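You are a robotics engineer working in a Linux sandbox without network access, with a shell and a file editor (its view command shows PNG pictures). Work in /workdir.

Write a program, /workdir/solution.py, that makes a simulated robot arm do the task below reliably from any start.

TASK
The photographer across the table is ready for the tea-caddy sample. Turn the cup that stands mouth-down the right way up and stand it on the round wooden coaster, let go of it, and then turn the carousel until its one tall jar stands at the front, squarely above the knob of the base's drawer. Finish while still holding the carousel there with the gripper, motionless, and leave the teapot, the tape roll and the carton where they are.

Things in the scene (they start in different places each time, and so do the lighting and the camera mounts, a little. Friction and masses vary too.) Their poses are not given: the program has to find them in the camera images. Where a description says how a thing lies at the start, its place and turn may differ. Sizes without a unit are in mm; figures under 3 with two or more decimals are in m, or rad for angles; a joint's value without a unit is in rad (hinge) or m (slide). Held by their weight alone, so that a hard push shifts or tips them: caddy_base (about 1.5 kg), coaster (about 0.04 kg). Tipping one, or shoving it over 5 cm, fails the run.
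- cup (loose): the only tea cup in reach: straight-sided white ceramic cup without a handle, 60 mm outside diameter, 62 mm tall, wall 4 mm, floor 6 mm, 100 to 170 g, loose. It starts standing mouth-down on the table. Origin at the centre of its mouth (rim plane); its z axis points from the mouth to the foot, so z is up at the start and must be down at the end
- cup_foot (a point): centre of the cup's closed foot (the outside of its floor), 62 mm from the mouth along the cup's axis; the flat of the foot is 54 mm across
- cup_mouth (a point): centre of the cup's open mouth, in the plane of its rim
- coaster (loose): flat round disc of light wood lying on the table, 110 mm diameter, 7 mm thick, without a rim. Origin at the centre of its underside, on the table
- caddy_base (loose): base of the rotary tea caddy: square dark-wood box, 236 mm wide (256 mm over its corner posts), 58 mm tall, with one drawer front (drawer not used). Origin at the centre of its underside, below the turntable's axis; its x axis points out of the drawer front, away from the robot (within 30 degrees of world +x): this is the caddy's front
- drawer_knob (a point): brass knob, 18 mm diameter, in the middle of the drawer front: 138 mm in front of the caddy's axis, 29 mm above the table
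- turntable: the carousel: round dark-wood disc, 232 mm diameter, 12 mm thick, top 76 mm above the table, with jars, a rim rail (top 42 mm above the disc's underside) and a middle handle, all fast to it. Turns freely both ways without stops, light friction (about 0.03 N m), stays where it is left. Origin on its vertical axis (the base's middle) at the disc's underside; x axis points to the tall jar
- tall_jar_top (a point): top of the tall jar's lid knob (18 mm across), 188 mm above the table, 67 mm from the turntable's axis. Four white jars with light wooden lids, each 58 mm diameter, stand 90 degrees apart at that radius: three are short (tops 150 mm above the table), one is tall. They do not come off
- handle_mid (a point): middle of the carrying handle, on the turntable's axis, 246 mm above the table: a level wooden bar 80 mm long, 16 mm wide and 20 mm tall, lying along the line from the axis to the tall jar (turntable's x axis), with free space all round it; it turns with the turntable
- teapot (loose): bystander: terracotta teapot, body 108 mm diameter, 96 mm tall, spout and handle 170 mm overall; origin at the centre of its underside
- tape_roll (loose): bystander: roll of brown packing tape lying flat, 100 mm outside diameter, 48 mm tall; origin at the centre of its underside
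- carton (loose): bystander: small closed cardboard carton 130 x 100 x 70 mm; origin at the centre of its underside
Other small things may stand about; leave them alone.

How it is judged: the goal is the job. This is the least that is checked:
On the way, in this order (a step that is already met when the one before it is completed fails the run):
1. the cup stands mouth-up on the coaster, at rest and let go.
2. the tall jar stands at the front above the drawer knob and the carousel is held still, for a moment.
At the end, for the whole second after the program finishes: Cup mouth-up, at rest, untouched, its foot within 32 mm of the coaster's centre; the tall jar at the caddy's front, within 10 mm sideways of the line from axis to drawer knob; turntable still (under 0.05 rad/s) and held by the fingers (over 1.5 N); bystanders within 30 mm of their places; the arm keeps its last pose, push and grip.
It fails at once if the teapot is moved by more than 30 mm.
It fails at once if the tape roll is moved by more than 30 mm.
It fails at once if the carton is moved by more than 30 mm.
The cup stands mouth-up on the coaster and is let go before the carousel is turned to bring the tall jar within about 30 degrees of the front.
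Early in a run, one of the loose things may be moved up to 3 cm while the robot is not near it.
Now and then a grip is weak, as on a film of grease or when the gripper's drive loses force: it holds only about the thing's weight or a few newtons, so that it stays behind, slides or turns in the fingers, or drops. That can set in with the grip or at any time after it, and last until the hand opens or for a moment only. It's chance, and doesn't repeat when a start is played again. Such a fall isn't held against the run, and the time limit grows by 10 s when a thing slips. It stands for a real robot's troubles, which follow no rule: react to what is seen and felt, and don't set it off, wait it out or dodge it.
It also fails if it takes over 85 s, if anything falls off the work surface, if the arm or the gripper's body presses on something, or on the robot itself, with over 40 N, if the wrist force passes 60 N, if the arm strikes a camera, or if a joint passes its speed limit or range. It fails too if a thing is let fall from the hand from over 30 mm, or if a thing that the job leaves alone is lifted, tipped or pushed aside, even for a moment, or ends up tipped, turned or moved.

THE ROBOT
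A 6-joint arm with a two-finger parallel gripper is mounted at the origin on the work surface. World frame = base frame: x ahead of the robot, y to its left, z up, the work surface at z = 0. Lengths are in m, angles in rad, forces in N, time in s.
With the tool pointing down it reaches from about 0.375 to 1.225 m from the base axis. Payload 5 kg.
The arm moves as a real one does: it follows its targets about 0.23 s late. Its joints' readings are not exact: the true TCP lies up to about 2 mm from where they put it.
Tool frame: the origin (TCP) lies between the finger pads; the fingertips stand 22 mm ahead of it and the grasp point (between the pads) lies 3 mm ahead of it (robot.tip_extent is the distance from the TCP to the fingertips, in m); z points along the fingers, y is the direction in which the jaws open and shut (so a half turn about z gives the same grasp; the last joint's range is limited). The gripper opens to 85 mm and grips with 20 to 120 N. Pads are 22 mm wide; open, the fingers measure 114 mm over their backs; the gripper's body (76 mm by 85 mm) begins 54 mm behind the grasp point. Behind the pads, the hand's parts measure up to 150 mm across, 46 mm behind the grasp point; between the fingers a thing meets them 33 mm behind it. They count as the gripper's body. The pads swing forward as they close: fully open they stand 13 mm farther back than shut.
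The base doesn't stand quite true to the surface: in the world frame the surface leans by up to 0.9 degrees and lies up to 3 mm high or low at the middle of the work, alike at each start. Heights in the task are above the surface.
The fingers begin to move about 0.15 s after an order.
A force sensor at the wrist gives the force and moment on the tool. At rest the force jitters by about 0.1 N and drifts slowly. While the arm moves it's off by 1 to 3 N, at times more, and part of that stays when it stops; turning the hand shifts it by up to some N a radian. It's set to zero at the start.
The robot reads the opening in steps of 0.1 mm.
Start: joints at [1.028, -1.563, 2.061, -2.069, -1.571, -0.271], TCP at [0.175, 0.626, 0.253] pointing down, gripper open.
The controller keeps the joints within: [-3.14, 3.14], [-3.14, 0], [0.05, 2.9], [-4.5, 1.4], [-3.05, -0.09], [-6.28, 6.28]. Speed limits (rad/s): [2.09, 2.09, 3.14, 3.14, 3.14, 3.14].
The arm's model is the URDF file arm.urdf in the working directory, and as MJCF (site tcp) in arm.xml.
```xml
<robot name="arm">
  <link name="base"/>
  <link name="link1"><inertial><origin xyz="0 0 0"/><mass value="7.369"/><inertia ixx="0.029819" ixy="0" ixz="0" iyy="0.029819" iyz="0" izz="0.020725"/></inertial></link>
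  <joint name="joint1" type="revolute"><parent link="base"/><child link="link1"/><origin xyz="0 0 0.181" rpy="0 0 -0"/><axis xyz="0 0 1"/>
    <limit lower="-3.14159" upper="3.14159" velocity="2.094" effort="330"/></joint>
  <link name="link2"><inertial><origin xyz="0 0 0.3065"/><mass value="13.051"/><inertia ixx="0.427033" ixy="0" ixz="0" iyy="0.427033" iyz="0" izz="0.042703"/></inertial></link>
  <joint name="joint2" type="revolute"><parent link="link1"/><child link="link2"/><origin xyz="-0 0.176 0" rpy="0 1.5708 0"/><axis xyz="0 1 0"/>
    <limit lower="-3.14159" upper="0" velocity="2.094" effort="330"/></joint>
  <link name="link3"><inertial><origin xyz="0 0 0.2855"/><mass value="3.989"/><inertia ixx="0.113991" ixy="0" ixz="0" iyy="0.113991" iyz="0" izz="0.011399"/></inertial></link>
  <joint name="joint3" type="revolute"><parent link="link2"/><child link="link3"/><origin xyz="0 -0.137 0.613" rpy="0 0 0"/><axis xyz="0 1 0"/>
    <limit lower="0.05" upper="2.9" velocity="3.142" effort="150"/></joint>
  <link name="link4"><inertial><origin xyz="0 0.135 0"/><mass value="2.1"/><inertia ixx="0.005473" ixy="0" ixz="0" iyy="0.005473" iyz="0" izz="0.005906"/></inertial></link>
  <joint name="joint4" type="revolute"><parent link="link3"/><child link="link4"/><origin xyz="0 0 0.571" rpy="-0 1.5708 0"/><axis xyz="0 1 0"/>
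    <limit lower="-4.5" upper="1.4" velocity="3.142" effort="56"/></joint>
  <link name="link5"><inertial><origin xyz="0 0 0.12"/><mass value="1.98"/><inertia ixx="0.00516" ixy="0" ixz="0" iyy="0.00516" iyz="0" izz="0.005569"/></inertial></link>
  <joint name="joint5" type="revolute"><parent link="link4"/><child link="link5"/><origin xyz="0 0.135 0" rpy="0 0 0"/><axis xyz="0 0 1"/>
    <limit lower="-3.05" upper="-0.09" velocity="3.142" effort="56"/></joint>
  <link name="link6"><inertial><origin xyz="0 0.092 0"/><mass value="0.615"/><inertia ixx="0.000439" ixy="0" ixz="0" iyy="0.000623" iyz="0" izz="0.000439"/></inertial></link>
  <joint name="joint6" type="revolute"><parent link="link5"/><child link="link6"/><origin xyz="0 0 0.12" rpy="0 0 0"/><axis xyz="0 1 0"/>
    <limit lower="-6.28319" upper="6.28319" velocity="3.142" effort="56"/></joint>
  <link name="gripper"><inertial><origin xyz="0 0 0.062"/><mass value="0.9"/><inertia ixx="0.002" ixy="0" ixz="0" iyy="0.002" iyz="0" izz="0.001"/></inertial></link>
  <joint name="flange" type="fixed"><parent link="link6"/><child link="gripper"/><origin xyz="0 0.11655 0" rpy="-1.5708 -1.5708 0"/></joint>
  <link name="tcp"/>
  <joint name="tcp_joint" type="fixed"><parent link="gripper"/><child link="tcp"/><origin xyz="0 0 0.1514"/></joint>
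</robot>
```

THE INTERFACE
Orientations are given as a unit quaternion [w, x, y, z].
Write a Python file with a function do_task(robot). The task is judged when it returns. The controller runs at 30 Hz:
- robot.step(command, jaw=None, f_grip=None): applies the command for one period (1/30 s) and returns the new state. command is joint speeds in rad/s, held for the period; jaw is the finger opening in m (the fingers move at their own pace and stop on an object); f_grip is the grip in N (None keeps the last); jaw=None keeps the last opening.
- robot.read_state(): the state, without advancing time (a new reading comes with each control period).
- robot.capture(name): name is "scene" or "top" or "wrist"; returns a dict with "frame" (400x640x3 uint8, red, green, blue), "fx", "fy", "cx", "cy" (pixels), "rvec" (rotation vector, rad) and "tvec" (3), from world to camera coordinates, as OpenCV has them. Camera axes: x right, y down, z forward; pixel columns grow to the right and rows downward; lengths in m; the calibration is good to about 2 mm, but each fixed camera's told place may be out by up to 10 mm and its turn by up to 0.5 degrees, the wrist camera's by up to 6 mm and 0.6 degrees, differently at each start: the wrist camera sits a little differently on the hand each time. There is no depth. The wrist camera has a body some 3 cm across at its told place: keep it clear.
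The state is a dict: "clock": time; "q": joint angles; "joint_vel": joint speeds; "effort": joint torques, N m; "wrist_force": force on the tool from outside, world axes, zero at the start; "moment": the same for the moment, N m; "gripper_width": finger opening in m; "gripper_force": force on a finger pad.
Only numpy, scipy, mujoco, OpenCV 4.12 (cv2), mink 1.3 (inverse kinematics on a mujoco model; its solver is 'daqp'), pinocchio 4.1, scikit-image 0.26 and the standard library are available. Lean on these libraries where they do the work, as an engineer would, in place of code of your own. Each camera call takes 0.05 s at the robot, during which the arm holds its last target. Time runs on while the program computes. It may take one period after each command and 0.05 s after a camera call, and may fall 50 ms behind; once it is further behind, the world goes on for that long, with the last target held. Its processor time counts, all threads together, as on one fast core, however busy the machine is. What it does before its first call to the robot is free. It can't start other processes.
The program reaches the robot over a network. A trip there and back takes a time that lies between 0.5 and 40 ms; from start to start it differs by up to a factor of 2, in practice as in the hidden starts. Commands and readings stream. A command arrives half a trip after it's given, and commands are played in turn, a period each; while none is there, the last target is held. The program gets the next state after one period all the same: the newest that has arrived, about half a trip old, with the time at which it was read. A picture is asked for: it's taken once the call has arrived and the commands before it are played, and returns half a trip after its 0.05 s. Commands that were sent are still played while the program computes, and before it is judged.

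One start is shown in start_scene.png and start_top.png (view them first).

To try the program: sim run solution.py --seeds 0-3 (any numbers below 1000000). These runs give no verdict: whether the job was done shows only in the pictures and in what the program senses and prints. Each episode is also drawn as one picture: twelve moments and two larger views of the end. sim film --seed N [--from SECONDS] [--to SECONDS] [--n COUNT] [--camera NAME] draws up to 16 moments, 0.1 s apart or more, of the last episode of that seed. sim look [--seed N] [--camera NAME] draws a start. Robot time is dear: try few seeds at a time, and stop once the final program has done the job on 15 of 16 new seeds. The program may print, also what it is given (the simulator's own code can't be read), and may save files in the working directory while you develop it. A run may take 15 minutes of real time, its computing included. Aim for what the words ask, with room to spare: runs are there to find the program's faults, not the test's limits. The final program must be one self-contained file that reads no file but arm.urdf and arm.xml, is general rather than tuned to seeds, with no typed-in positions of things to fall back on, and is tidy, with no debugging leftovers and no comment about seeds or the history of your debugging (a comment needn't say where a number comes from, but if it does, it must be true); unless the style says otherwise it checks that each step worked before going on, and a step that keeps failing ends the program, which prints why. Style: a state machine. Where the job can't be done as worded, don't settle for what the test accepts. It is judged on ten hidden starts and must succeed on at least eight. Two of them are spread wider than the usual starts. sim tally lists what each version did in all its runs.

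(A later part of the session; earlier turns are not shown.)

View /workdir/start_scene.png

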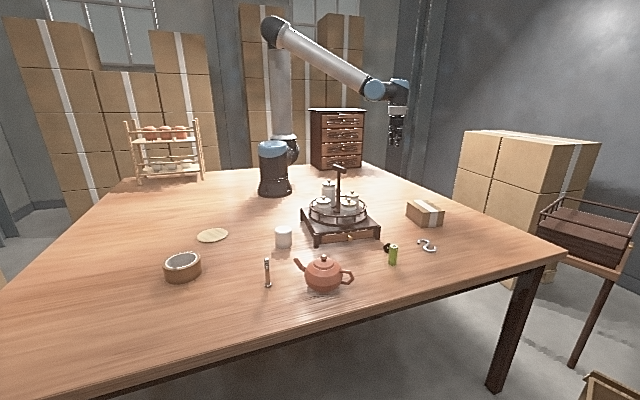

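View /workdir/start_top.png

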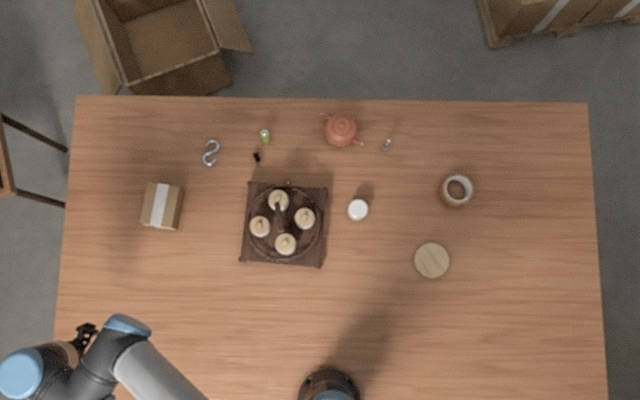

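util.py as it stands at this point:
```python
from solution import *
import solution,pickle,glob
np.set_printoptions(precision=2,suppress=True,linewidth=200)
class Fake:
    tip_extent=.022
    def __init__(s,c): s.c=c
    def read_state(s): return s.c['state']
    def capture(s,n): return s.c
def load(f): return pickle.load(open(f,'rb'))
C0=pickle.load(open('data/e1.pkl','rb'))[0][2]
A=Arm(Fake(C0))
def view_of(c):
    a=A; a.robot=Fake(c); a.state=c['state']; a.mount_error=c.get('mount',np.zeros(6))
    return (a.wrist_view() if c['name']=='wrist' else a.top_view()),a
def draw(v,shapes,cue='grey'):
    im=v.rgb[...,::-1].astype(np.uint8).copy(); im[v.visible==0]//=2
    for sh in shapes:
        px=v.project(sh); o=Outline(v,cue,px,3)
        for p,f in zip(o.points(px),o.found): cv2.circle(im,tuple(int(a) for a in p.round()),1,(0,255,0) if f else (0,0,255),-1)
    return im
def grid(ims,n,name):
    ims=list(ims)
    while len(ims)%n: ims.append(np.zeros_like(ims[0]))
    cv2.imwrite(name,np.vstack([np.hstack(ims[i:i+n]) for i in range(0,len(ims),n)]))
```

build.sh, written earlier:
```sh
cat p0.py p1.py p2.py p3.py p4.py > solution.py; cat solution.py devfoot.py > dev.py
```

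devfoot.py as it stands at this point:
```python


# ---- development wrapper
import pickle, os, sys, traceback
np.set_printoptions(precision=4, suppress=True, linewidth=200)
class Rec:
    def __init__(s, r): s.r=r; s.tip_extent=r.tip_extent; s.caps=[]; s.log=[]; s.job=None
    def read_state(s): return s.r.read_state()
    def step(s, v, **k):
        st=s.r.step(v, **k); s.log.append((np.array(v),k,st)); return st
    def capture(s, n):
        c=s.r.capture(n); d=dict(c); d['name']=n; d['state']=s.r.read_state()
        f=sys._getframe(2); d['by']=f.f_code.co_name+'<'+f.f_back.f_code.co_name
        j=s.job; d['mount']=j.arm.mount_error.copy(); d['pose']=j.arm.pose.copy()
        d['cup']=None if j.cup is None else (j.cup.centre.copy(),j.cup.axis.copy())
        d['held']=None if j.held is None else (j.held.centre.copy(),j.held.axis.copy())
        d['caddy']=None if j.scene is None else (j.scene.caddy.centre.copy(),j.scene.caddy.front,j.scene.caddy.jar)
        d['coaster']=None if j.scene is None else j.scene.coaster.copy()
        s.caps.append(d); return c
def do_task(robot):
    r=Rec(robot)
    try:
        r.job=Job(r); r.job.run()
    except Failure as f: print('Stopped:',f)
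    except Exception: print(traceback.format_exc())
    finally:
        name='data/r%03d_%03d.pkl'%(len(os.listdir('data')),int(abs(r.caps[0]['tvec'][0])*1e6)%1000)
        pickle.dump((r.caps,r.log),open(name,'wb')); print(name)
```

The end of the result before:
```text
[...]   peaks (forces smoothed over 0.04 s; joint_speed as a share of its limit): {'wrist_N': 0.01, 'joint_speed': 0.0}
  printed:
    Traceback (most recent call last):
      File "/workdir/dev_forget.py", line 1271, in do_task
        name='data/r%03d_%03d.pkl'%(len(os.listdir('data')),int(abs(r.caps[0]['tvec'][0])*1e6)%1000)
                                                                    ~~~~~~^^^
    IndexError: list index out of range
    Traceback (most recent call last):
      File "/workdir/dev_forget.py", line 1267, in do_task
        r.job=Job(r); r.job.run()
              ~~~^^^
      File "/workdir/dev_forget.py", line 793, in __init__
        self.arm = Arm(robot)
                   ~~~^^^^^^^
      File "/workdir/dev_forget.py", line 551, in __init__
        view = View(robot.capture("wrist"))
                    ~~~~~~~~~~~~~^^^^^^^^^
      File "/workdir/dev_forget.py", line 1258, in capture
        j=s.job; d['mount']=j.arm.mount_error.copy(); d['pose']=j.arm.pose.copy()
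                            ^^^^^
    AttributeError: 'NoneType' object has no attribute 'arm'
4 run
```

```bash
cd /workdir; sed -i "s/^        j=s.job; d\['mount'\]/        if s.job is None: s.caps.append(d); return c\n        j=s.job; d['mount']/" devfoot.py; sh build.sh; wc -l p?.py; sim run dev_forget.py --seeds 1,14,27,44 | cut -c1-170
```

```text
   59 p0.py
  294 p1.py
  116 p2.py
  276 p3.py
  499 p4.py
 1244 total
seed 1: ran (62.84 s, 0.76 s of it while the program computed)
  peaks (forces smoothed over 0.04 s; joint_speed as a share of its limit): {'wrist_N': 15.31, 'joint_speed': 0.75}
  printed:
      0.0 s  survey
      0.0 s  calibrate
    cal [ 483.4552  315.7928    1.6036 2714.858    -4.2888    2.5401    0.7464   -1.2309   -3.7293   -0.4056   -7.8402    2.7259] [1.     1.     0.6875 1.     0.6458 1.  
    maps [ 0.5   -0.094  0.031] [ 0.492 -0.11   0.   ] [ 0.464 -0.218  0.   ] [ 0.464 -0.218  0.   ]
      5.9 s  find_cup
    coaster [-4.6747 -4.2245  0.    ] 1.0
    Cup(centre=array([ 0.4987, -0.1331,  0.0305]), axis=array([-0., -0., -1.])) 0.875 [-5.542  -7.4367 -0.5341]
    hollow [5.2243 5.2322 5.2393]
      8.4 s  grip_cup
    grip [ 0.4978 -0.1305  0.0483 -1.2217  0.7854] 0.04826494605515427
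    Cup(centre=array([ 0.4988, -0.1325,  0.0299]), axis=array([-0., -0., -1.])) 1.0 [ 0.0578  0.6279 -0.5554]
    Cup(centre=array([ 0.4988, -0.1324,  0.0296]), axis=array([-0., -0., -1.])) 1.0 [ 0.0184  0.1003 -0.2856]
     11.9 s  lift_cup
    held 0.8979591836734694 32.38306928426027
     12.6 s  carry_to_patch
    spot [ 0.4592 -0.0555  0.0784 -1.2217  0.7854] 0.04124801091015948 0.9546657913641047
    held 0.8367346938775511 32.40234911441803
     13.6 s  turn_cup
    held 1.0 32.55053535103798
     15.5 s  set_cup_down
    touch True -0.0006316147385741766
     28.9 s  find_cup
    coaster [ 0.0279 -0.7121  0.    ] 1.0
    Cup(centre=array([ 0.4642, -0.0585,  0.0295]), axis=array([-0.3494,  0.937 ,  0.    ])) 1.0 [ 4.1686 -0.5398 -1.5138]
     30.3 s  find_mouth
    Cup(centre=array([ 0.4638, -0.0579,  0.028 ]), axis=array([-0.3765,  0.9264,  0.    ])) 0.7916666666666666
    hollow [4.3792 4.438  4.4726]
     31.9 s  grip_cup
    grip [ 0.457  -0.0413  0.0309 -1.1847  0.7854] 0.031029054788103985
    Cup(centre=array([ 0.4648, -0.0575,  0.0297]), axis=array([-0.3504,  0.9366,  0.    ])) 1.0 [1.0646 0.3262 1.6795]
    Cup(centre=array([ 0.4647, -0.0571,  0.0301]), axis=array([-0.3529,  0.9356,  0.    ])) 1.0 [-0.0799  0.4247  0.3574]
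     35.7 s  lift_cup
    held 1.0 32.51296475529671
     36.4 s  carry_to_patch
    spot [ 0.478  -0.0658  0.0627 -1.2128  0.7854] 0.03779239025408923 0.8154632428261638
    held 1.0 32.51516841351986
     37.0 s  turn_cup
    held 1.0 32.674222737550735
     39.0 s  carry_to_coaster
    place [ 0.4716 -0.2414  0.0773 -1.5708 -0.7854] 0.04400000000000001
    coaster [-1.445   5.6852  0.    ] 0.7291666666666666
    held 1.0 32.67244499176741
     40.6 s  set_cup_down
    touch True 0.0007162027377746417
     43.2 s  find_cup
    coaster [ 0.1025 -4.3025  0.    ] 0.9375
    Cup(centre=array([ 0.4712, -0.2374,  0.0391]), axis=array([-0., -0., -1.])) 0.75 [-0.452   1.2437  1.0615]
    hollow [4.5162 4.74   4.8225]
     44.7 s  find_jar
    [-0.0006 -0.0008  0.0002] 0.0002790745033514064 0.9114583333333334
     48.0 s  grip_handle
    handle [0.1027 0.5068 0.1943] [2.2387 4.4731 4.1128] [ 1.7427 -0.2834 -1.0391]
     52.1 s  turn_carousel
     56.1 s  confirm
    turn [-0.7931  0.3419  0.2525] [4.0839 3.2063 1.6663] [-0.7035  0.6309 -0.143 ]
    [-0.0008 -0.0007 -0.0011] 0.0061369820996824975 0.75 0.0047753120096520885 False
             the drawer knob does not show below the tall jar
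     57.5 s  confirm
    turn [-0.7935  0.3424  0.2524] [0.9181 0.9365 0.4577] [-0.6325  0.883  -0.3956]
    [-0.0007 -0.0006 -0.001 ] -0.0003016751063782408 0.75 -0.0019628233818171914 False
             the drawer knob does not show below the tall jar
     58.8 s  confirm
    turn [-0.7966  0.3453  0.2508] [0.9657 0.9762 0.6169] [-0.5524  0.7252 -0.3568]
    [-0.0007 -0.0007 -0.001 ] 0.00037308280157966056 0.75 -0.003185283665989691 False
             the drawer knob does not show below the tall jar
     60.2 s  confirm
    turn [-0.7966  0.3453  0.2508] [0.7094 0.7356 0.7978] [-0.5184  0.583  -0.3343]
    [-0.0007 -0.0006 -0.001 ] -0.0005419150422004693 0.75 0.005117563986730911 False
    Stopped: the drawer knob does not show below the tall jar, 4 times
    data/r011_712.pkl
seed 14: ran (62.03 s, 0.78 s of it while the program computed)
  peaks (forces smoothed over 0.04 s; joint_speed as a share of its limit): {'wrist_N': 11.28, 'joint_speed': 0.75}
  printed:
      0.0 s  survey
      0.0 s  calibrate
    cal [ 482.5745  110.46      1.8148 4165.0506    6.1938    4.4842    1.3353   -0.6546    1.885     0.2548   -4.2102    2.066 ] [0.6667 0.8958 1.     1.     1.     0.91
    maps [ 0.584 -0.074  0.031] [ 0.584 -0.074  0.   ] [ 0.512 -0.278  0.   ] [ 0.512 -0.278  0.   ]
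      6.6 s  find_cup
    coaster [10.2063 -0.6643  0.    ] 1.0
    Cup(centre=array([ 0.5906, -0.0805,  0.0308]), axis=array([-0., -0., -1.])) 1.0 [12.2334 -0.3549 -0.2428]
    hollow [5.3863 5.3978 5.4051]
      8.6 s  grip_cup
    grip [ 0.5896 -0.0831  0.0486  1.2217  0.7854] 0.04468333254522171
    Cup(centre=array([ 0.5777, -0.0801,  0.0304]), axis=array([-0., -0., -1.])) 0.8541666666666666 [-12.9045   0.37    -0.3808]
    Cup(centre=array([ 0.5777, -0.0801,  0.0303]), axis=array([-0., -0., -1.])) 0.8541666666666666 [ 0.0544  0.033  -0.4523]
    Cup(centre=array([ 0.5728, -0.0754,  0.0291]), axis=array([-0., -0., -1.])) 1.0 [-4.9319  4.6381 -1.2434]
     13.2 s  lift_cup
    held 0.8367346938775511 32.13716333102312
     13.8 s  carry_to_patch
    spot [ 0.5816 -0.1217  0.0793  3.6652  0.7854] 0.04460884427456563 2.1453949480024743
    held 0.82 32.157643080717406
     15.8 s  turn_cup
    held 0.76 32.28413371115067
     17.4 s  set_cup_down
    touch True -0.0026516375694144445
     28.7 s  find_cup
    coaster [-6.8072 -9.992   0.    ] 1.0
    Cup(centre=array([ 0.5712, -0.1251,  0.0315]), axis=array([0.8576, 0.5144, 0.    ])) 1.0 [-8.7822  4.8752  0.4708]
     30.2 s  find_mouth
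    Cup(centre=array([ 0.5727, -0.1243,  0.028 ]), axis=array([0.8562, 0.5167, 0.    ])) 1.0
    hollow [4.8944 4.9762 5.0108]
     31.9 s  grip_cup
    grip [ 0.588  -0.1151  0.0308  3.6845  0.7854] 0.026758847712922695
    Cup(centre=array([ 0.5771, -0.123 ,  0.0304]), axis=array([0.8551, 0.5185, 0.    ])) 0.9791666666666666 [4.3893 1.3504 2.398 ]
    Cup(centre=array([ 0.5769, -0.1231,  0.0301]), axis=array([0.8555, 0.5177, 0.    ])) 0.9791666666666666 [-0.182  -0.132   2.1091]
    Cup(centre=array([ 0.5779, -0.1287,  0.0303]), axis=array([0.867 , 0.4984, 0.    ])) 0.967741935483871 [ 0.9469 -5.5753  0.2184]
     35.6 s  lift_cup
    held 0.8 32.26165557454806
     36.2 s  carry_to_patch
    spot [ 0.5708 -0.1396  0.063   3.6652  0.7854] 0.0402694235131794 0.6616238808488308
    held 0.825 32.25867547618691
     36.8 s  turn_cup
    held 0.575 32.4071610881947
     38.4 s  carry_to_coaster
    place [ 0.5059 -0.2902  0.08    3.3161 -0.7854] 0.049037729571214994
    coaster [2.3509 4.1397 0.    ] 0.4791666666666667
    held 0.7073170731707317 35.46393346041441
     39.8 s  set_cup_down
    touch True -0.002115803459221217
     43.1 s  find_cup
    coaster [-0.3671  1.2782  0.    ] 0.8958333333333334
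    Cup(centre=array([ 0.5091, -0.2969,  0.0411]), axis=array([-0., -0., -1.])) 0.9375 [-0.5835 -2.1374  3.0657]
    hollow [4.6923 4.8547 5.0746]
     44.7 s  find_jar
    [-0.0026 -0.0037 -0.0002] -0.001545215756734386 0.8697916666666666
     50.7 s  grip_handle
    handle [-1.4909  1.0951  0.2853] [8.5819 4.5874 7.7267] [-1.6186 -0.6665  0.931 ]
     54.8 s  turn_carousel
     59.4 s  confirm
    turn [1.9655 4.0374 0.3429] [6.1675 5.9772 4.5185] [-0.9695 -0.1089 -0.1515]
    [-0.0042  0.0077  0.0001] -0.0021366184315265713 0.8302696078431373 0.02553547160228553 True
    Done: the cup stands 3 mm from the coaster's centre, the tall jar 1.9 mm from the knob's line.
    data/r008_712.pkl
seed 27: ran (57.38 s, 0.76 s of it while the program computed)
  peaks (forces smoothed over 0.04 s; joint_speed as a share of its limit): {'wrist_N': 9.68, 'joint_speed': 0.75}
  printed:
      0.0 s  survey
      0.0 s  calibrate
    cal [ 546.0287  133.962    -0.8445 4988.1119    2.8076   -0.2047   -0.0801    1.3661    3.0925    0.7867   -9.0065    6.4101] [0.5417 1.     1.     1.     1.     1.  
    maps [ 0.608 -0.09   0.031] [ 0.632 -0.11   0.   ] [ 0.58  -0.382  0.   ] [ 0.58  -0.382  0.   ]
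      6.5 s  find_cup
    coaster [-0.5896 -2.133   0.    ] 1.0
    Cup(centre=array([ 0.6139, -0.0998,  0.0285]), axis=array([-0., -0., -1.])) 0.9583333333333334 [-11.0469   3.7566  -2.5158]
    hollow [5.3783 5.3855 5.394 ]
      8.7 s  grip_cup
    grip [ 0.6115 -0.1012  0.0463  0.5236  0.7854] 0.042831052732204625
    Cup(centre=array([ 0.6141, -0.0977,  0.0263]), axis=array([-0., -0., -1.])) 1.0 [ 0.1857  2.127  -2.2327]
    Cup(centre=array([ 0.6141, -0.0977,  0.0263]), axis=array([-0., -0., -1.])) 1.0 [-0.0037 -0.0141 -2.1932]
    Cup(centre=array([ 0.6147, -0.0967,  0.0253]), axis=array([-0., -0., -1.])) 1.0 [ 0.5826  1.0248 -0.9672]
     12.7 s  lift_cup
    held 1.0 32.35552255064249
     13.4 s  carry_to_patch
    spot [ 0.5051 -0.2285  0.079   0.5236  0.7854] 0.05010084296251115 1.3353877434396415
    held 0.9130434782608695 32.34957095235586
     15.0 s  turn_cup
    held 0.9782608695652174 32.48251710087061
     16.6 s  set_cup_down
    touch True 0.0001245342715031246
     27.4 s  find_cup
    coaster [-0.3315  2.6727  0.    ] 1.0
    Cup(centre=array([ 0.51  , -0.2293,  0.0307]), axis=array([0.8764, 0.4816, 0.    ])) 0.9375 [ 1.9989 -3.2927 -0.3439]
     28.8 s  find_mouth
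    Cup(centre=array([ 0.511 , -0.2304,  0.0286]), axis=array([-0.862 , -0.5069,  0.    ])) 0.9166666666666666
    hollow [4.2441 4.3284 4.3883]
     30.3 s  grip_cup
    grip [ 0.4956 -0.2394  0.0315  0.5316  0.7854] 0.06622397361973226
    Cup(centre=array([ 0.5106, -0.2273,  0.0273]), axis=array([-0.8659, -0.5001,  0.    ])) 1.0 [-0.3781  3.081  -1.3218]
    Cup(centre=array([ 0.5106, -0.2273,  0.0272]), axis=array([-0.8658, -0.5003,  0.    ])) 1.0 [ 0.0289  0.0339 -1.4126]
    Cup(centre=array([ 0.5115, -0.2262,  0.0264]), axis=array([-0.8674, -0.4976,  0.    ])) 1.0 [ 0.9293  1.0217 -0.7989]
     34.3 s  lift_cup
    held 0.975 32.46056713163853
     35.0 s  carry_to_patch
    spot [ 0.4952 -0.2362  0.0638  0.524   0.7854] 0.06393560644829396 -0.6783931350417312
     35.0 s  turn_cup
    held 0.675 32.6213376224041
     36.6 s  carry_to_coaster
    place [ 0.5713 -0.3712  0.0791  1.9199 -0.7854] 0.051252831663311876
    coaster [ 0.9582 -2.1537  0.    ] 0.6041666666666666
    held 0.95 32.61901952326298
     39.3 s  set_cup_down
    touch True 0.0004309044812041791
     42.0 s  find_cup
    coaster [-2.2313  2.6412  0.    ] 0.8541666666666666
    Cup(centre=array([ 0.5726, -0.3756,  0.0397]), axis=array([-0., -0., -1.])) 1.0 [ 0.4984 -0.5221  1.7234]
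    hollow [4.3818 4.7407 5.2062]
     44.0 s  find_jar
    [-0.0008 -0.0011 -0.    ] 0.0023751152918736196 0.9010416666666666
     48.1 s  grip_handle
    handle [0.3092 0.2357 0.2664] [6.9092 2.227  5.7318] [ 2.7841 -0.3165 -2.4311]
     52.2 s  turn_carousel
     54.7 s  confirm
    turn [1.1384 0.9781 0.1792] [3.7441 4.2554 3.1183] [0.2639 0.9992 0.2648]
    [-0.001  -0.0001 -0.0008] 0.003738857921719685 0.8177083333333334 -0.016646265132262417 True
    Done: the cup stands 2 mm from the coaster's centre, the tall jar 1.4 mm from the knob's line.
    data/r009_702.pkl
seed 44: ran (60.08 s, 0.79 s of it while the program computed)
  peaks (forces smoothed over 0.04 s; joint_speed as a share of its limit): {'wrist_N': 13.39, 'joint_speed': 0.75}
  printed:
      0.0 s  survey
      0.0 s  calibrate
    cal [ 440.3918  294.1572    5.3467 2034.6257   -3.6713    1.7048    0.3816   -2.4778   -2.0186   -0.0624  -12.2656    3.7579] [1.     1.     0.5625 0.9792 0.3958 1.  
    maps [ 0.564 -0.302  0.031] [ 0.54 -0.31  0.  ] [ 0.636 -0.214  0.   ] [ 0.636 -0.214  0.   ]
      6.0 s  find_cup
    coaster [-0.0691 -1.7645  0.    ] 1.0
    Cup(centre=array([ 0.5334, -0.3144,  0.0315]), axis=array([-0., -0., -1.])) 0.9375 [ 1.0727 -4.4098  0.451 ]
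    hollow [5.1791 5.1897 5.2022]
      9.0 s  grip_cup
    grip [ 0.5319 -0.312   0.0493 -1.0472  0.7854] 0.040573267908372956
    Cup(centre=array([ 0.5335, -0.3124,  0.0329]), axis=array([-0., -0., -1.])) 0.9791666666666666 [0.1162 1.9932 1.4026]
    Cup(centre=array([ 0.5345, -0.3133,  0.0311]), axis=array([-0., -0., -1.])) 1.0 [ 1.0774 -0.9007 -1.7156]
     12.8 s  lift_cup
    held 0.7916666666666666 32.27434847038239
     13.4 s  carry_to_patch
    spot [ 0.4595 -0.246   0.0799 -1.5708  0.7854] 0.040792049539903286 1.38172699182315
    held 0.88 32.29420526884496
     14.7 s  turn_cup
    held 0.875 32.46222423389554
     16.5 s  set_cup_down
    touch True 0.0013266538709460138
     28.2 s  find_cup
    coaster [0.7685 0.2708 0.    ] 1.0
    Cup(centre=array([ 0.4656, -0.2512,  0.0328]), axis=array([-0.0153,  0.9999,  0.    ])) 0.9166666666666666 [ 5.5894 -1.2226  1.7935]
     29.4 s  find_mouth
    Cup(centre=array([ 0.465 , -0.252 ,  0.0329]), axis=array([-0.0219,  0.9998,  0.    ])) 0.9583333333333334
    hollow [4.3654 4.4547 4.4722]
     30.9 s  grip_cup
    grip [ 0.4646 -0.2342  0.0357 -1.5489  0.7854] 0.06468350440669654
    Cup(centre=array([ 0.4667, -0.2485,  0.0334]), axis=array([-0.0024,  1.    ,  0.    ])) 1.0 [1.7424 3.5802 0.5181]
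    Cup(centre=array([ 0.4667, -0.2485,  0.0334]), axis=array([-0.0019,  1.    ,  0.    ])) 1.0 [-0.0549 -0.049   0.5493]
    Cup(centre=array([ 0.4669, -0.2483,  0.0337]), axis=array([-0.0207,  0.9998,  0.    ])) 0.9333333333333333 [0.2449 0.183  0.2399]
     34.7 s  lift_cup
    held 0.9024390243902439 32.54320655018091
     35.3 s  carry_to_patch
    spot [ 0.4666 -0.2307  0.0629 -1.5689  0.7854] 0.05245619030521083 -0.6692003765918532
     35.3 s  turn_cup
    held 0.7317073170731707 32.73415893316269
     37.3 s  carry_to_coaster
    place [ 0.6261 -0.2148  0.0776 -3.3161 -0.7854] 0.048739660365757304
    coaster [-0.6181 -0.9035  0.    ] 0.6041666666666666
    held 0.926829268292683 32.74229060858488
     40.7 s  set_cup_down
    touch True -0.0003002489440275683
     43.7 s  find_cup
    coaster [-0.155  -0.5897  0.    ] 0.8125
    Cup(centre=array([ 0.6327, -0.2166,  0.0414]), axis=array([-0., -0., -1.])) 0.9791666666666666 [ 3.7436 -1.1203  3.3974]
    hollow [4.3021 4.6729 5.1492]
     45.6 s  find_jar
    [-0.0006 -0.0011 -0.0002] 0.0004121416202917949 0.859375
     50.2 s  grip_handle
    handle [0.1446 0.0942 0.1785] [5.2193 2.7836 3.6645] [ 1.0417  0.1051 -0.1647]
     54.2 s  turn_carousel
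     57.4 s  confirm
    turn [-0.6817  0.3661  0.1988] [3.7989 2.9757 2.1928] [-0.6508  0.8653 -0.3704]
    [-0.0001 -0.0001 -0.0009] 0.0019710140413068955 0.7083333333333334 0.0027011612715272526 True
    Done: the cup stands 5 mm from the coaster's centre, the tall jar 0.0 mm from the knob's line.
    data/r010_706.pkl
seed 1 drawn, picture: /workdir/pics/film_18_1.png
seed 14 drawn, picture: /workdir/pics/film_18_14.png
seed 27 drawn, picture: /workdir/pics/film_18_27.png
seed 44 drawn, picture: /workdir/pics/film_18_44.png
4 run
```

```bash
cd /workdir; cat > t7.py <<'E'
from util import *
ims=[]
caps=load('data/r008_712.pkl')[0]
for c in caps[:6]:
    if 'mount' not in c: continue
    v,a=view_of(c)
    if c['name']=='top':
        cad,j=spot_caddy(v); print('top',c['state']['clock'],cad*1e3,spot_base(v,cad)); ims.append(draw(v,[]))
    else:
        ce,fr,j=caps[6]['caddy']; r=fit_lids(v,ce,j); print(c['state']['clock'],r[0]*1e3,r[1:]); ims.append(draw(v,lid_shapes(*r[:2]),'lid'))
ims=ims[:4]
for f in sorted(glob.glob('data/r0*')):
    caps=load(f)[0]
    for c in caps:
        if c['by'].startswith('confirm'):
            v,a=view_of(c); ce,fr,j=c['caddy']; r=fit_lids(v,ce,j); fr,_=fit_front(v,r[0],fr)
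            knob=r[0]+KNOB_REACH*heading(fr)+KNOB_H*UP
            i,o=(sample(v.yellow, v.project(ring(knob, r))) for r in (0.004, 0.022)); print(f,'knob',i.max()-np.median(o),np.median(i)-np.median(o))
            if 'r011' in f or 'r008' in f: ims.append(draw(v,[base_shape(r[0],fr),ring(knob,.009)],'dark'))
            break
    for c in caps:
        if c['by'] in('look_at<set_cup_down','look_at<find_mouth'):
            v,a=view_of(c); cup,s=fit_cup(v,Cup(*c['cup']),(20,8,3)); e=cup.axis*np.sign(cup.axis@(v.eye-cup.centre))
            import io,contextlib
            with contextlib.redirect_stdout(io.StringIO()): h=hollowness(v,cup.centre,e)
            k,s2=fit_any_cup(v,cup.centre+[.005,.004,0])
            print('   ',c['by'],'mouth' if e@c['cup'][1]>0 else 'foot ','%.2f sup %.2f'%(h,s),'any %.2f %.2f'%(abs(k.axis@cup.axis),s2))
grid(ims,3,'m1.png')
E
python t7.py
```

View /workdir/m1.png

```text
top 0.1167 [488. 114.   0.] (array([0.49, 0.12, 0.  ]), np.float64(0.3587674992677994))
3.05 [489.76 106.06   1.85] (np.float64(4.1676544487586344), np.float64(0.890625))
6.5083 [475.95 115.94   1.92] (np.float64(4.163111632066117), np.float64(0.8749999999999999))
Traceback (most recent call last):
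  File "/workdir/t7.py", line 8, in <module>
    cad,j=spot_caddy(v); print('top',c['state']['clock'],cad*1e3,spot_base(v,cad)); ims.append(draw(v,[]))
          ~~~~~~~~~~^^^
  File "/workdir/solution.py", line 272, in spot_caddy
    raise Failure("the caddy is not in the top camera's picture")
solution.Failure: the caddy is not in the top camera's picture
```

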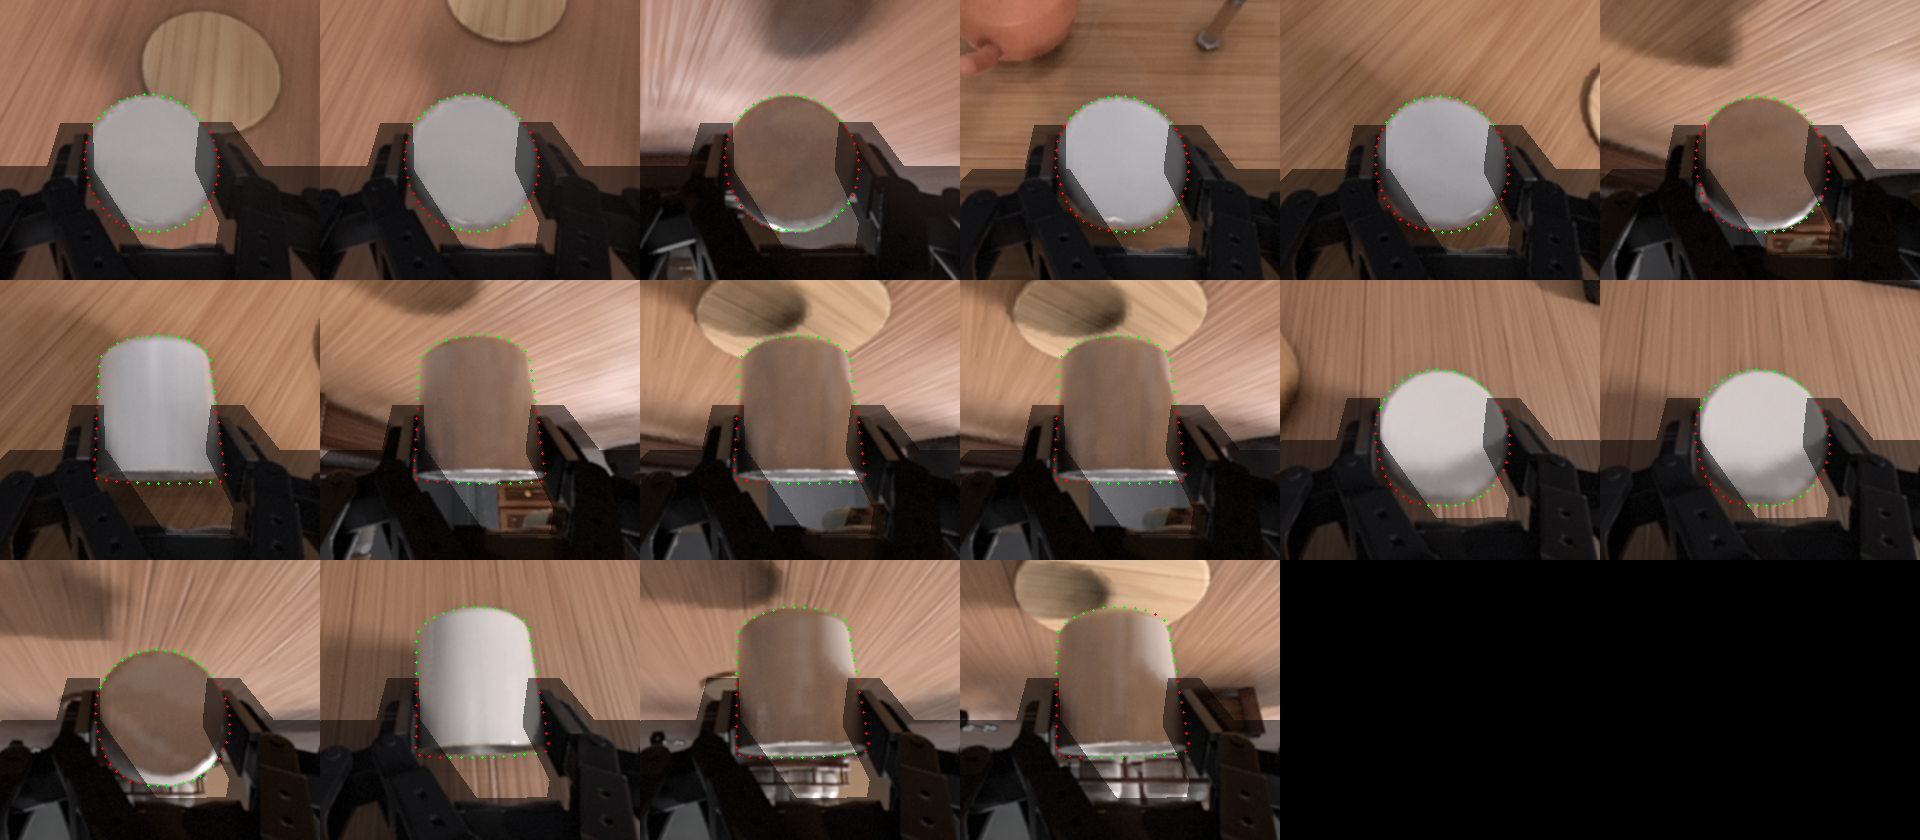

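```bash
cd /workdir; python - <<'E'
s=open('t7.py').read()
s=s.replace("cad,j=spot_caddy(v); print('top',c['state']['clock'],cad*1e3,spot_base(v,cad)); ims.append(draw(v,[]))","""
        if c['state']['clock']<1: cad,j=spot_caddy(v); B=spot_base(v,cad)
        v.visible[:]=1; ims.append(cv2.resize(draw(v,[base_shape(*B)],'dark')[170:295,200:400],(640,400),interpolation=cv2.INTER_CUBIC))""".lstrip())
open('t7.py','w').write(s)
E
python t7.py
```

View /workdir/m1.png

```text
3.05 [489.76 106.06   1.85] (np.float64(4.1676544487586344), np.float64(0.890625))
6.5083 [475.95 115.94   1.92] (np.float64(4.163111632066117), np.float64(0.8749999999999999))
8.6 [483.08 111.5    1.81] (np.float64(4.165050613685058), np.float64(0.0))
    look_at<set_cup_down mouth 0.29 sup 0.98 any 1.00 0.98
    look_at<set_cup_down mouth 0.18 sup 0.94 any 1.00 0.94
    look_at<set_cup_down foot  0.11 sup 1.00 any 1.00 1.00
    look_at<set_cup_down foot  0.10 sup 1.00 any 1.00 1.00
    look_at<set_cup_down foot  0.15 sup 1.00 any 1.00 1.00
data/r006_090.pkl knob 0.118654616 0.10826262
    look_at<set_cup_down mouth 0.63 sup 1.00 any 1.00 1.00
    look_at<find_mouth mouth 0.65 sup 1.00 any 1.00 1.00
data/r007_309.pkl knob 0.14724779 0.12124095
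    look_at<set_cup_down mouth 0.76 sup 1.00 any 1.00 1.00
    look_at<find_mouth mouth 0.72 sup 1.00 any 1.00 1.00
data/r008_712.pkl knob 0.11969532 0.09955819
    look_at<set_cup_down mouth 0.13 sup 1.00 any 1.00 1.00
    look_at<set_cup_down foot  0.13 sup 1.00 any 1.00 1.00
    look_at<find_mouth foot  0.12 sup 1.00 any 1.00 1.00
data/r009_702.pkl knob 0.19654417 0.1450037
    look_at<set_cup_down mouth 0.47 sup 1.00 any 1.00 1.00
    look_at<set_cup_down foot  0.13 sup 0.92 any 1.00 0.92
    look_at<find_mouth foot  0.14 sup 0.92 any 1.00 0.92
data/r010_706.pkl knob 0.13676372 0.10748361
    look_at<set_cup_down mouth 0.57 sup 1.00 any 1.00 1.00
    look_at<set_cup_down foot  0.10 sup 0.98 any 1.00 0.98
    look_at<find_mouth foot  0.11 sup 0.96 any 1.00 0.96
data/r011_712.pkl knob 0.0033493638 -0.000184834
    look_at<set_cup_down mouth 0.16 sup 1.00 any 1.00 1.00
    look_at<set_cup_down foot  0.09 sup 0.79 any 1.00 0.77
    look_at<find_mouth foot  0.09 sup 0.79 any 1.00 0.79
```

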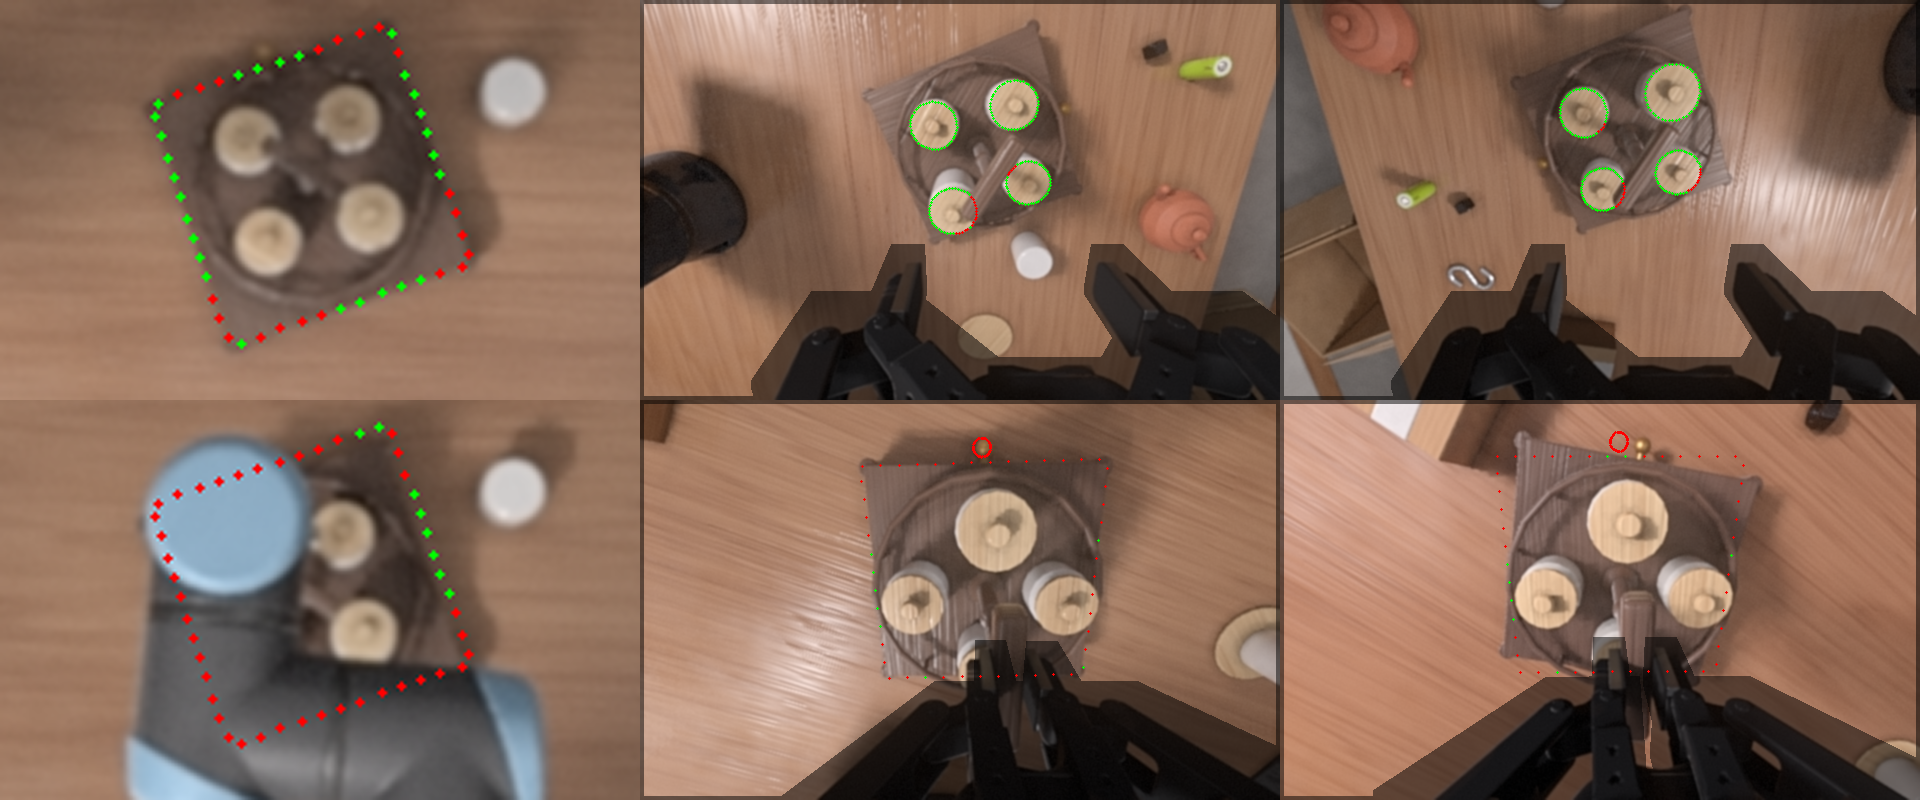

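```bash
cd /workdir; cat > t8.py <<'E'
from util import *
ims=[];D=[]
for f in sorted(glob.glob('data/r0*')):
    for c in load(f)[0]:
        if c['by'] in('look_at<set_cup_down','look_at<find_mouth','look_at<find_cup'):
            v,a=view_of(c); g=Cup(*c['cup'])
            if c['by'].endswith('find_cup') and g.lying: continue
            cup,s=fit_cup(v,g,(20,8,3)); e=cup.axis*np.sign(cup.axis@(v.eye-cup.centre)); m=e@g.axis>0
            p=v.project(cup.centre).astype(int); im=cv2.resize(c['frame'][max(p[1]-50,0):p[1]+50,p[0]-50:p[0]+50,::-1],(200,200),interpolation=cv2.INTER_CUBIC)
            end=cup.centre+e*CUP_H/2
            P=np.array([sample(v.log,v.project(ring(end,r,e))) for r in np.arange(.002,.031,.002)])
            D.append((m,cup.lying,P)); cv2.putText(im,str(len(D)-1)+'FM'[int(m)],(3,15),0,.5,(0,255,0)); ims.append(im)
grid(ims,9,'m1.png'); pickle.dump(D,open('ends.pkl','wb'))
for i,(m,l,P) in sorted(enumerate(D),key=lambda a:(a[1][1],a[1][0])):
    B=P[...,2]; grey=P[...,0]-P[...,2]
    print(i,'FM'[int(m)],int(l),'spread %.2f'%np.ptp(np.percentile(B[2:11],[10,90])),'red %.2f'%np.median(grey[2:11]),'redrim %.2f'%np.median(grey[13]),'radial',np.median(B[9:]-B[8],axis=1), 'absstep %.3f'%np.mean(np.linalg.norm(P[12]-P[9],axis=-1)))
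E
python t8.py
cat > t9.py <<'E'
from util import *
caps=load('data/r011_712.pkl')[0]; v,_=view_of(caps[1]); cad,j=spot_caddy(v); B=spot_base(v,cad); print(B)
ims=[cv2.resize(draw(v,[base_shape(*B)],'dark')[170:320,140:380],(640,400),interpolation=cv2.INTER_CUBIC)]
x=v.rgb[...,0]-.8*v.rgb[...,2]
ims.append(cv2.resize(cv2.cvtColor(np.uint8(np.clip(x*2,0,255)),8)[170:320,140:380],(640,400),interpolation=cv2.INTER_CUBIC))
v,_=view_of(caps[-1]); x=v.rgb[...,0]-.8*v.rgb[...,2]; ims.append(cv2.cvtColor(np.uint8(np.clip(x*2,0,255)),8))
grid(ims,3,'m2.png')
E
python t9.py
```

View /workdir/m1.png

View /workdir/m2.png

```text
0 F 0 spread 0.01 red 0.04 redrim 0.14 radial [ 0.   -0.    0.   -0.03 -0.29 -0.66] absstep 0.094
7 F 0 spread 0.01 red 0.04 redrim 0.15 radial [ 0.   -0.    0.   -0.02 -0.24 -0.57] absstep 0.074
8 F 0 spread 0.02 red 0.01 redrim 0.15 radial [-0.    0.    0.   -0.04 -0.31 -0.62] absstep 0.083
12 F 0 spread 0.01 red 0.05 redrim 0.13 radial [ 0.    0.    0.   -0.04 -0.27 -0.69] absstep 0.086
16 F 0 spread 0.02 red 0.02 redrim 0.09 radial [-0.    0.    0.01 -0.01 -0.21 -0.52] absstep 0.043
21 F 0 spread 0.02 red -0.01 redrim 0.10 radial [-0.   -0.    0.   -0.04 -0.3  -0.6 ] absstep 0.067
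26 F 0 spread 0.02 red 0.04 redrim 0.12 radial [ 0.    0.    0.01 -0.   -0.21 -0.55] absstep 0.055
31 F 0 spread 0.02 red 0.04 redrim 0.15 radial [ 0.   -0.    0.   -0.03 -0.25 -0.57] absstep 0.078
6 M 0 spread 0.78 red 0.06 redrim 0.08 radial [0.02 0.02 0.04 0.3  0.46 0.19] absstep 0.501
11 M 0 spread 0.40 red 0.01 redrim 0.07 radial [ 0.01 -0.    0.03  0.34  0.52  0.26] absstep 0.670
15 M 0 spread 0.43 red 0.09 redrim 0.10 radial [0.02 0.03 0.06 0.39 0.53 0.32] absstep 0.635
20 M 0 spread 0.37 red 0.05 redrim 0.07 radial [ 0.02  0.01  0.04  0.2   0.28 -0.  ] absstep 0.373
25 M 0 spread 0.84 red -0.01 redrim 0.04 radial [0.01 0.02 0.06 0.26 0.48 0.21] absstep 0.540
30 M 0 spread 0.87 red 0.07 redrim 0.08 radial [ 0.01 -0.    0.01  0.14  0.47  0.37] absstep 0.369
35 M 0 spread 0.33 red 0.09 redrim 0.09 radial [0.01 0.   0.01 0.26 0.43 0.16] absstep 0.456
3 F 1 spread 0.11 red 0.23 redrim 0.43 radial [-0.   -0.02 -0.04 -0.17 -0.28 -0.36] absstep 0.250
4 F 1 spread 0.09 red 0.19 redrim 0.38 radial [-0.   -0.01 -0.01 -0.14 -0.34 -0.5 ] absstep 0.294
5 F 1 spread 0.15 red 0.28 redrim 0.44 radial [-0.01 -0.01 -0.03 -0.16 -0.25 -0.33] absstep 0.214
18 F 1 spread 0.12 red 0.17 redrim 0.28 radial [-0.   -0.    0.01 -0.02 -0.19 -0.37] absstep 0.189
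19 F 1 spread 0.11 red 0.16 redrim 0.30 radial [-0.   -0.01 -0.   -0.04 -0.18 -0.33] absstep 0.200
23 F 1 spread 0.13 red 0.31 redrim 0.38 radial [0.   0.01 0.02 0.03 0.08 0.13] absstep 0.241
24 F 1 spread 0.13 red 0.31 redrim 0.37 radial [0.01 0.02 0.03 0.03 0.07 0.13] absstep 0.243
28 F 1 spread 0.09 red 0.36 redrim 0.36 radial [-0.01 -0.02 -0.01  0.05  0.09  0.06] absstep 0.273
29 F 1 spread 0.10 red 0.36 redrim 0.39 radial [-0.01 -0.03 -0.06 -0.02  0.04  0.05] absstep 0.300
33 F 1 spread 0.09 red 0.33 redrim 0.39 radial [-0.   -0.    0.    0.01  0.09  0.12] absstep 0.169
34 F 1 spread 0.09 red 0.31 redrim 0.37 radial [ 0.   -0.   -0.    0.01  0.05  0.11] absstep 0.146
1 M 1 spread 0.28 red 0.06 redrim 0.24 radial [-0.02 -0.03  0.03  0.13  0.13 -0.14] absstep 0.417
2 M 1 spread 0.15 red 0.07 redrim 0.24 radial [-0.01 -0.    0.01  0.12  0.18  0.16] absstep 0.383
9 M 1 spread 0.61 red 0.01 redrim 0.11 radial [-0.01 -0.02 -0.02  0.02 -0.08 -0.45] absstep 0.245
10 M 1 spread 0.62 red 0.01 redrim 0.13 radial [-0.01 -0.02 -0.01  0.01 -0.08 -0.44] absstep 0.262
13 M 1 spread 0.67 red 0.09 redrim 0.18 radial [ 0.01 -0.03  0.09  0.32  0.31  0.04] absstep 0.516
14 M 1 spread 0.66 red 0.09 redrim 0.17 radial [ 0.01 -0.03  0.1   0.26  0.32  0.  ] absstep 0.527
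17 M 1 spread 0.13 red 0.06 redrim 0.19 radial [-0.01 -0.03 -0.03  0.03 -0.   -0.18] absstep 0.143
22 M 1 spread 0.45 red -0.01 redrim 0.12 radial [-0.01 -0.01  0.    0.04  0.04 -0.34] absstep 0.237
27 M 1 spread 0.54 red 0.07 redrim 0.16 radial [ 0.02 -0.02  0.14  0.28  0.32  0.08] absstep 0.489
32 M 1 spread 0.17 red 0.05 redrim 0.14 radial [-0.01 -0.02 -0.02  0.06  0.11 -0.26] absstep 0.203
(array([0.47, 0.33, 0.  ]), np.float64(0.628237738735875))
```

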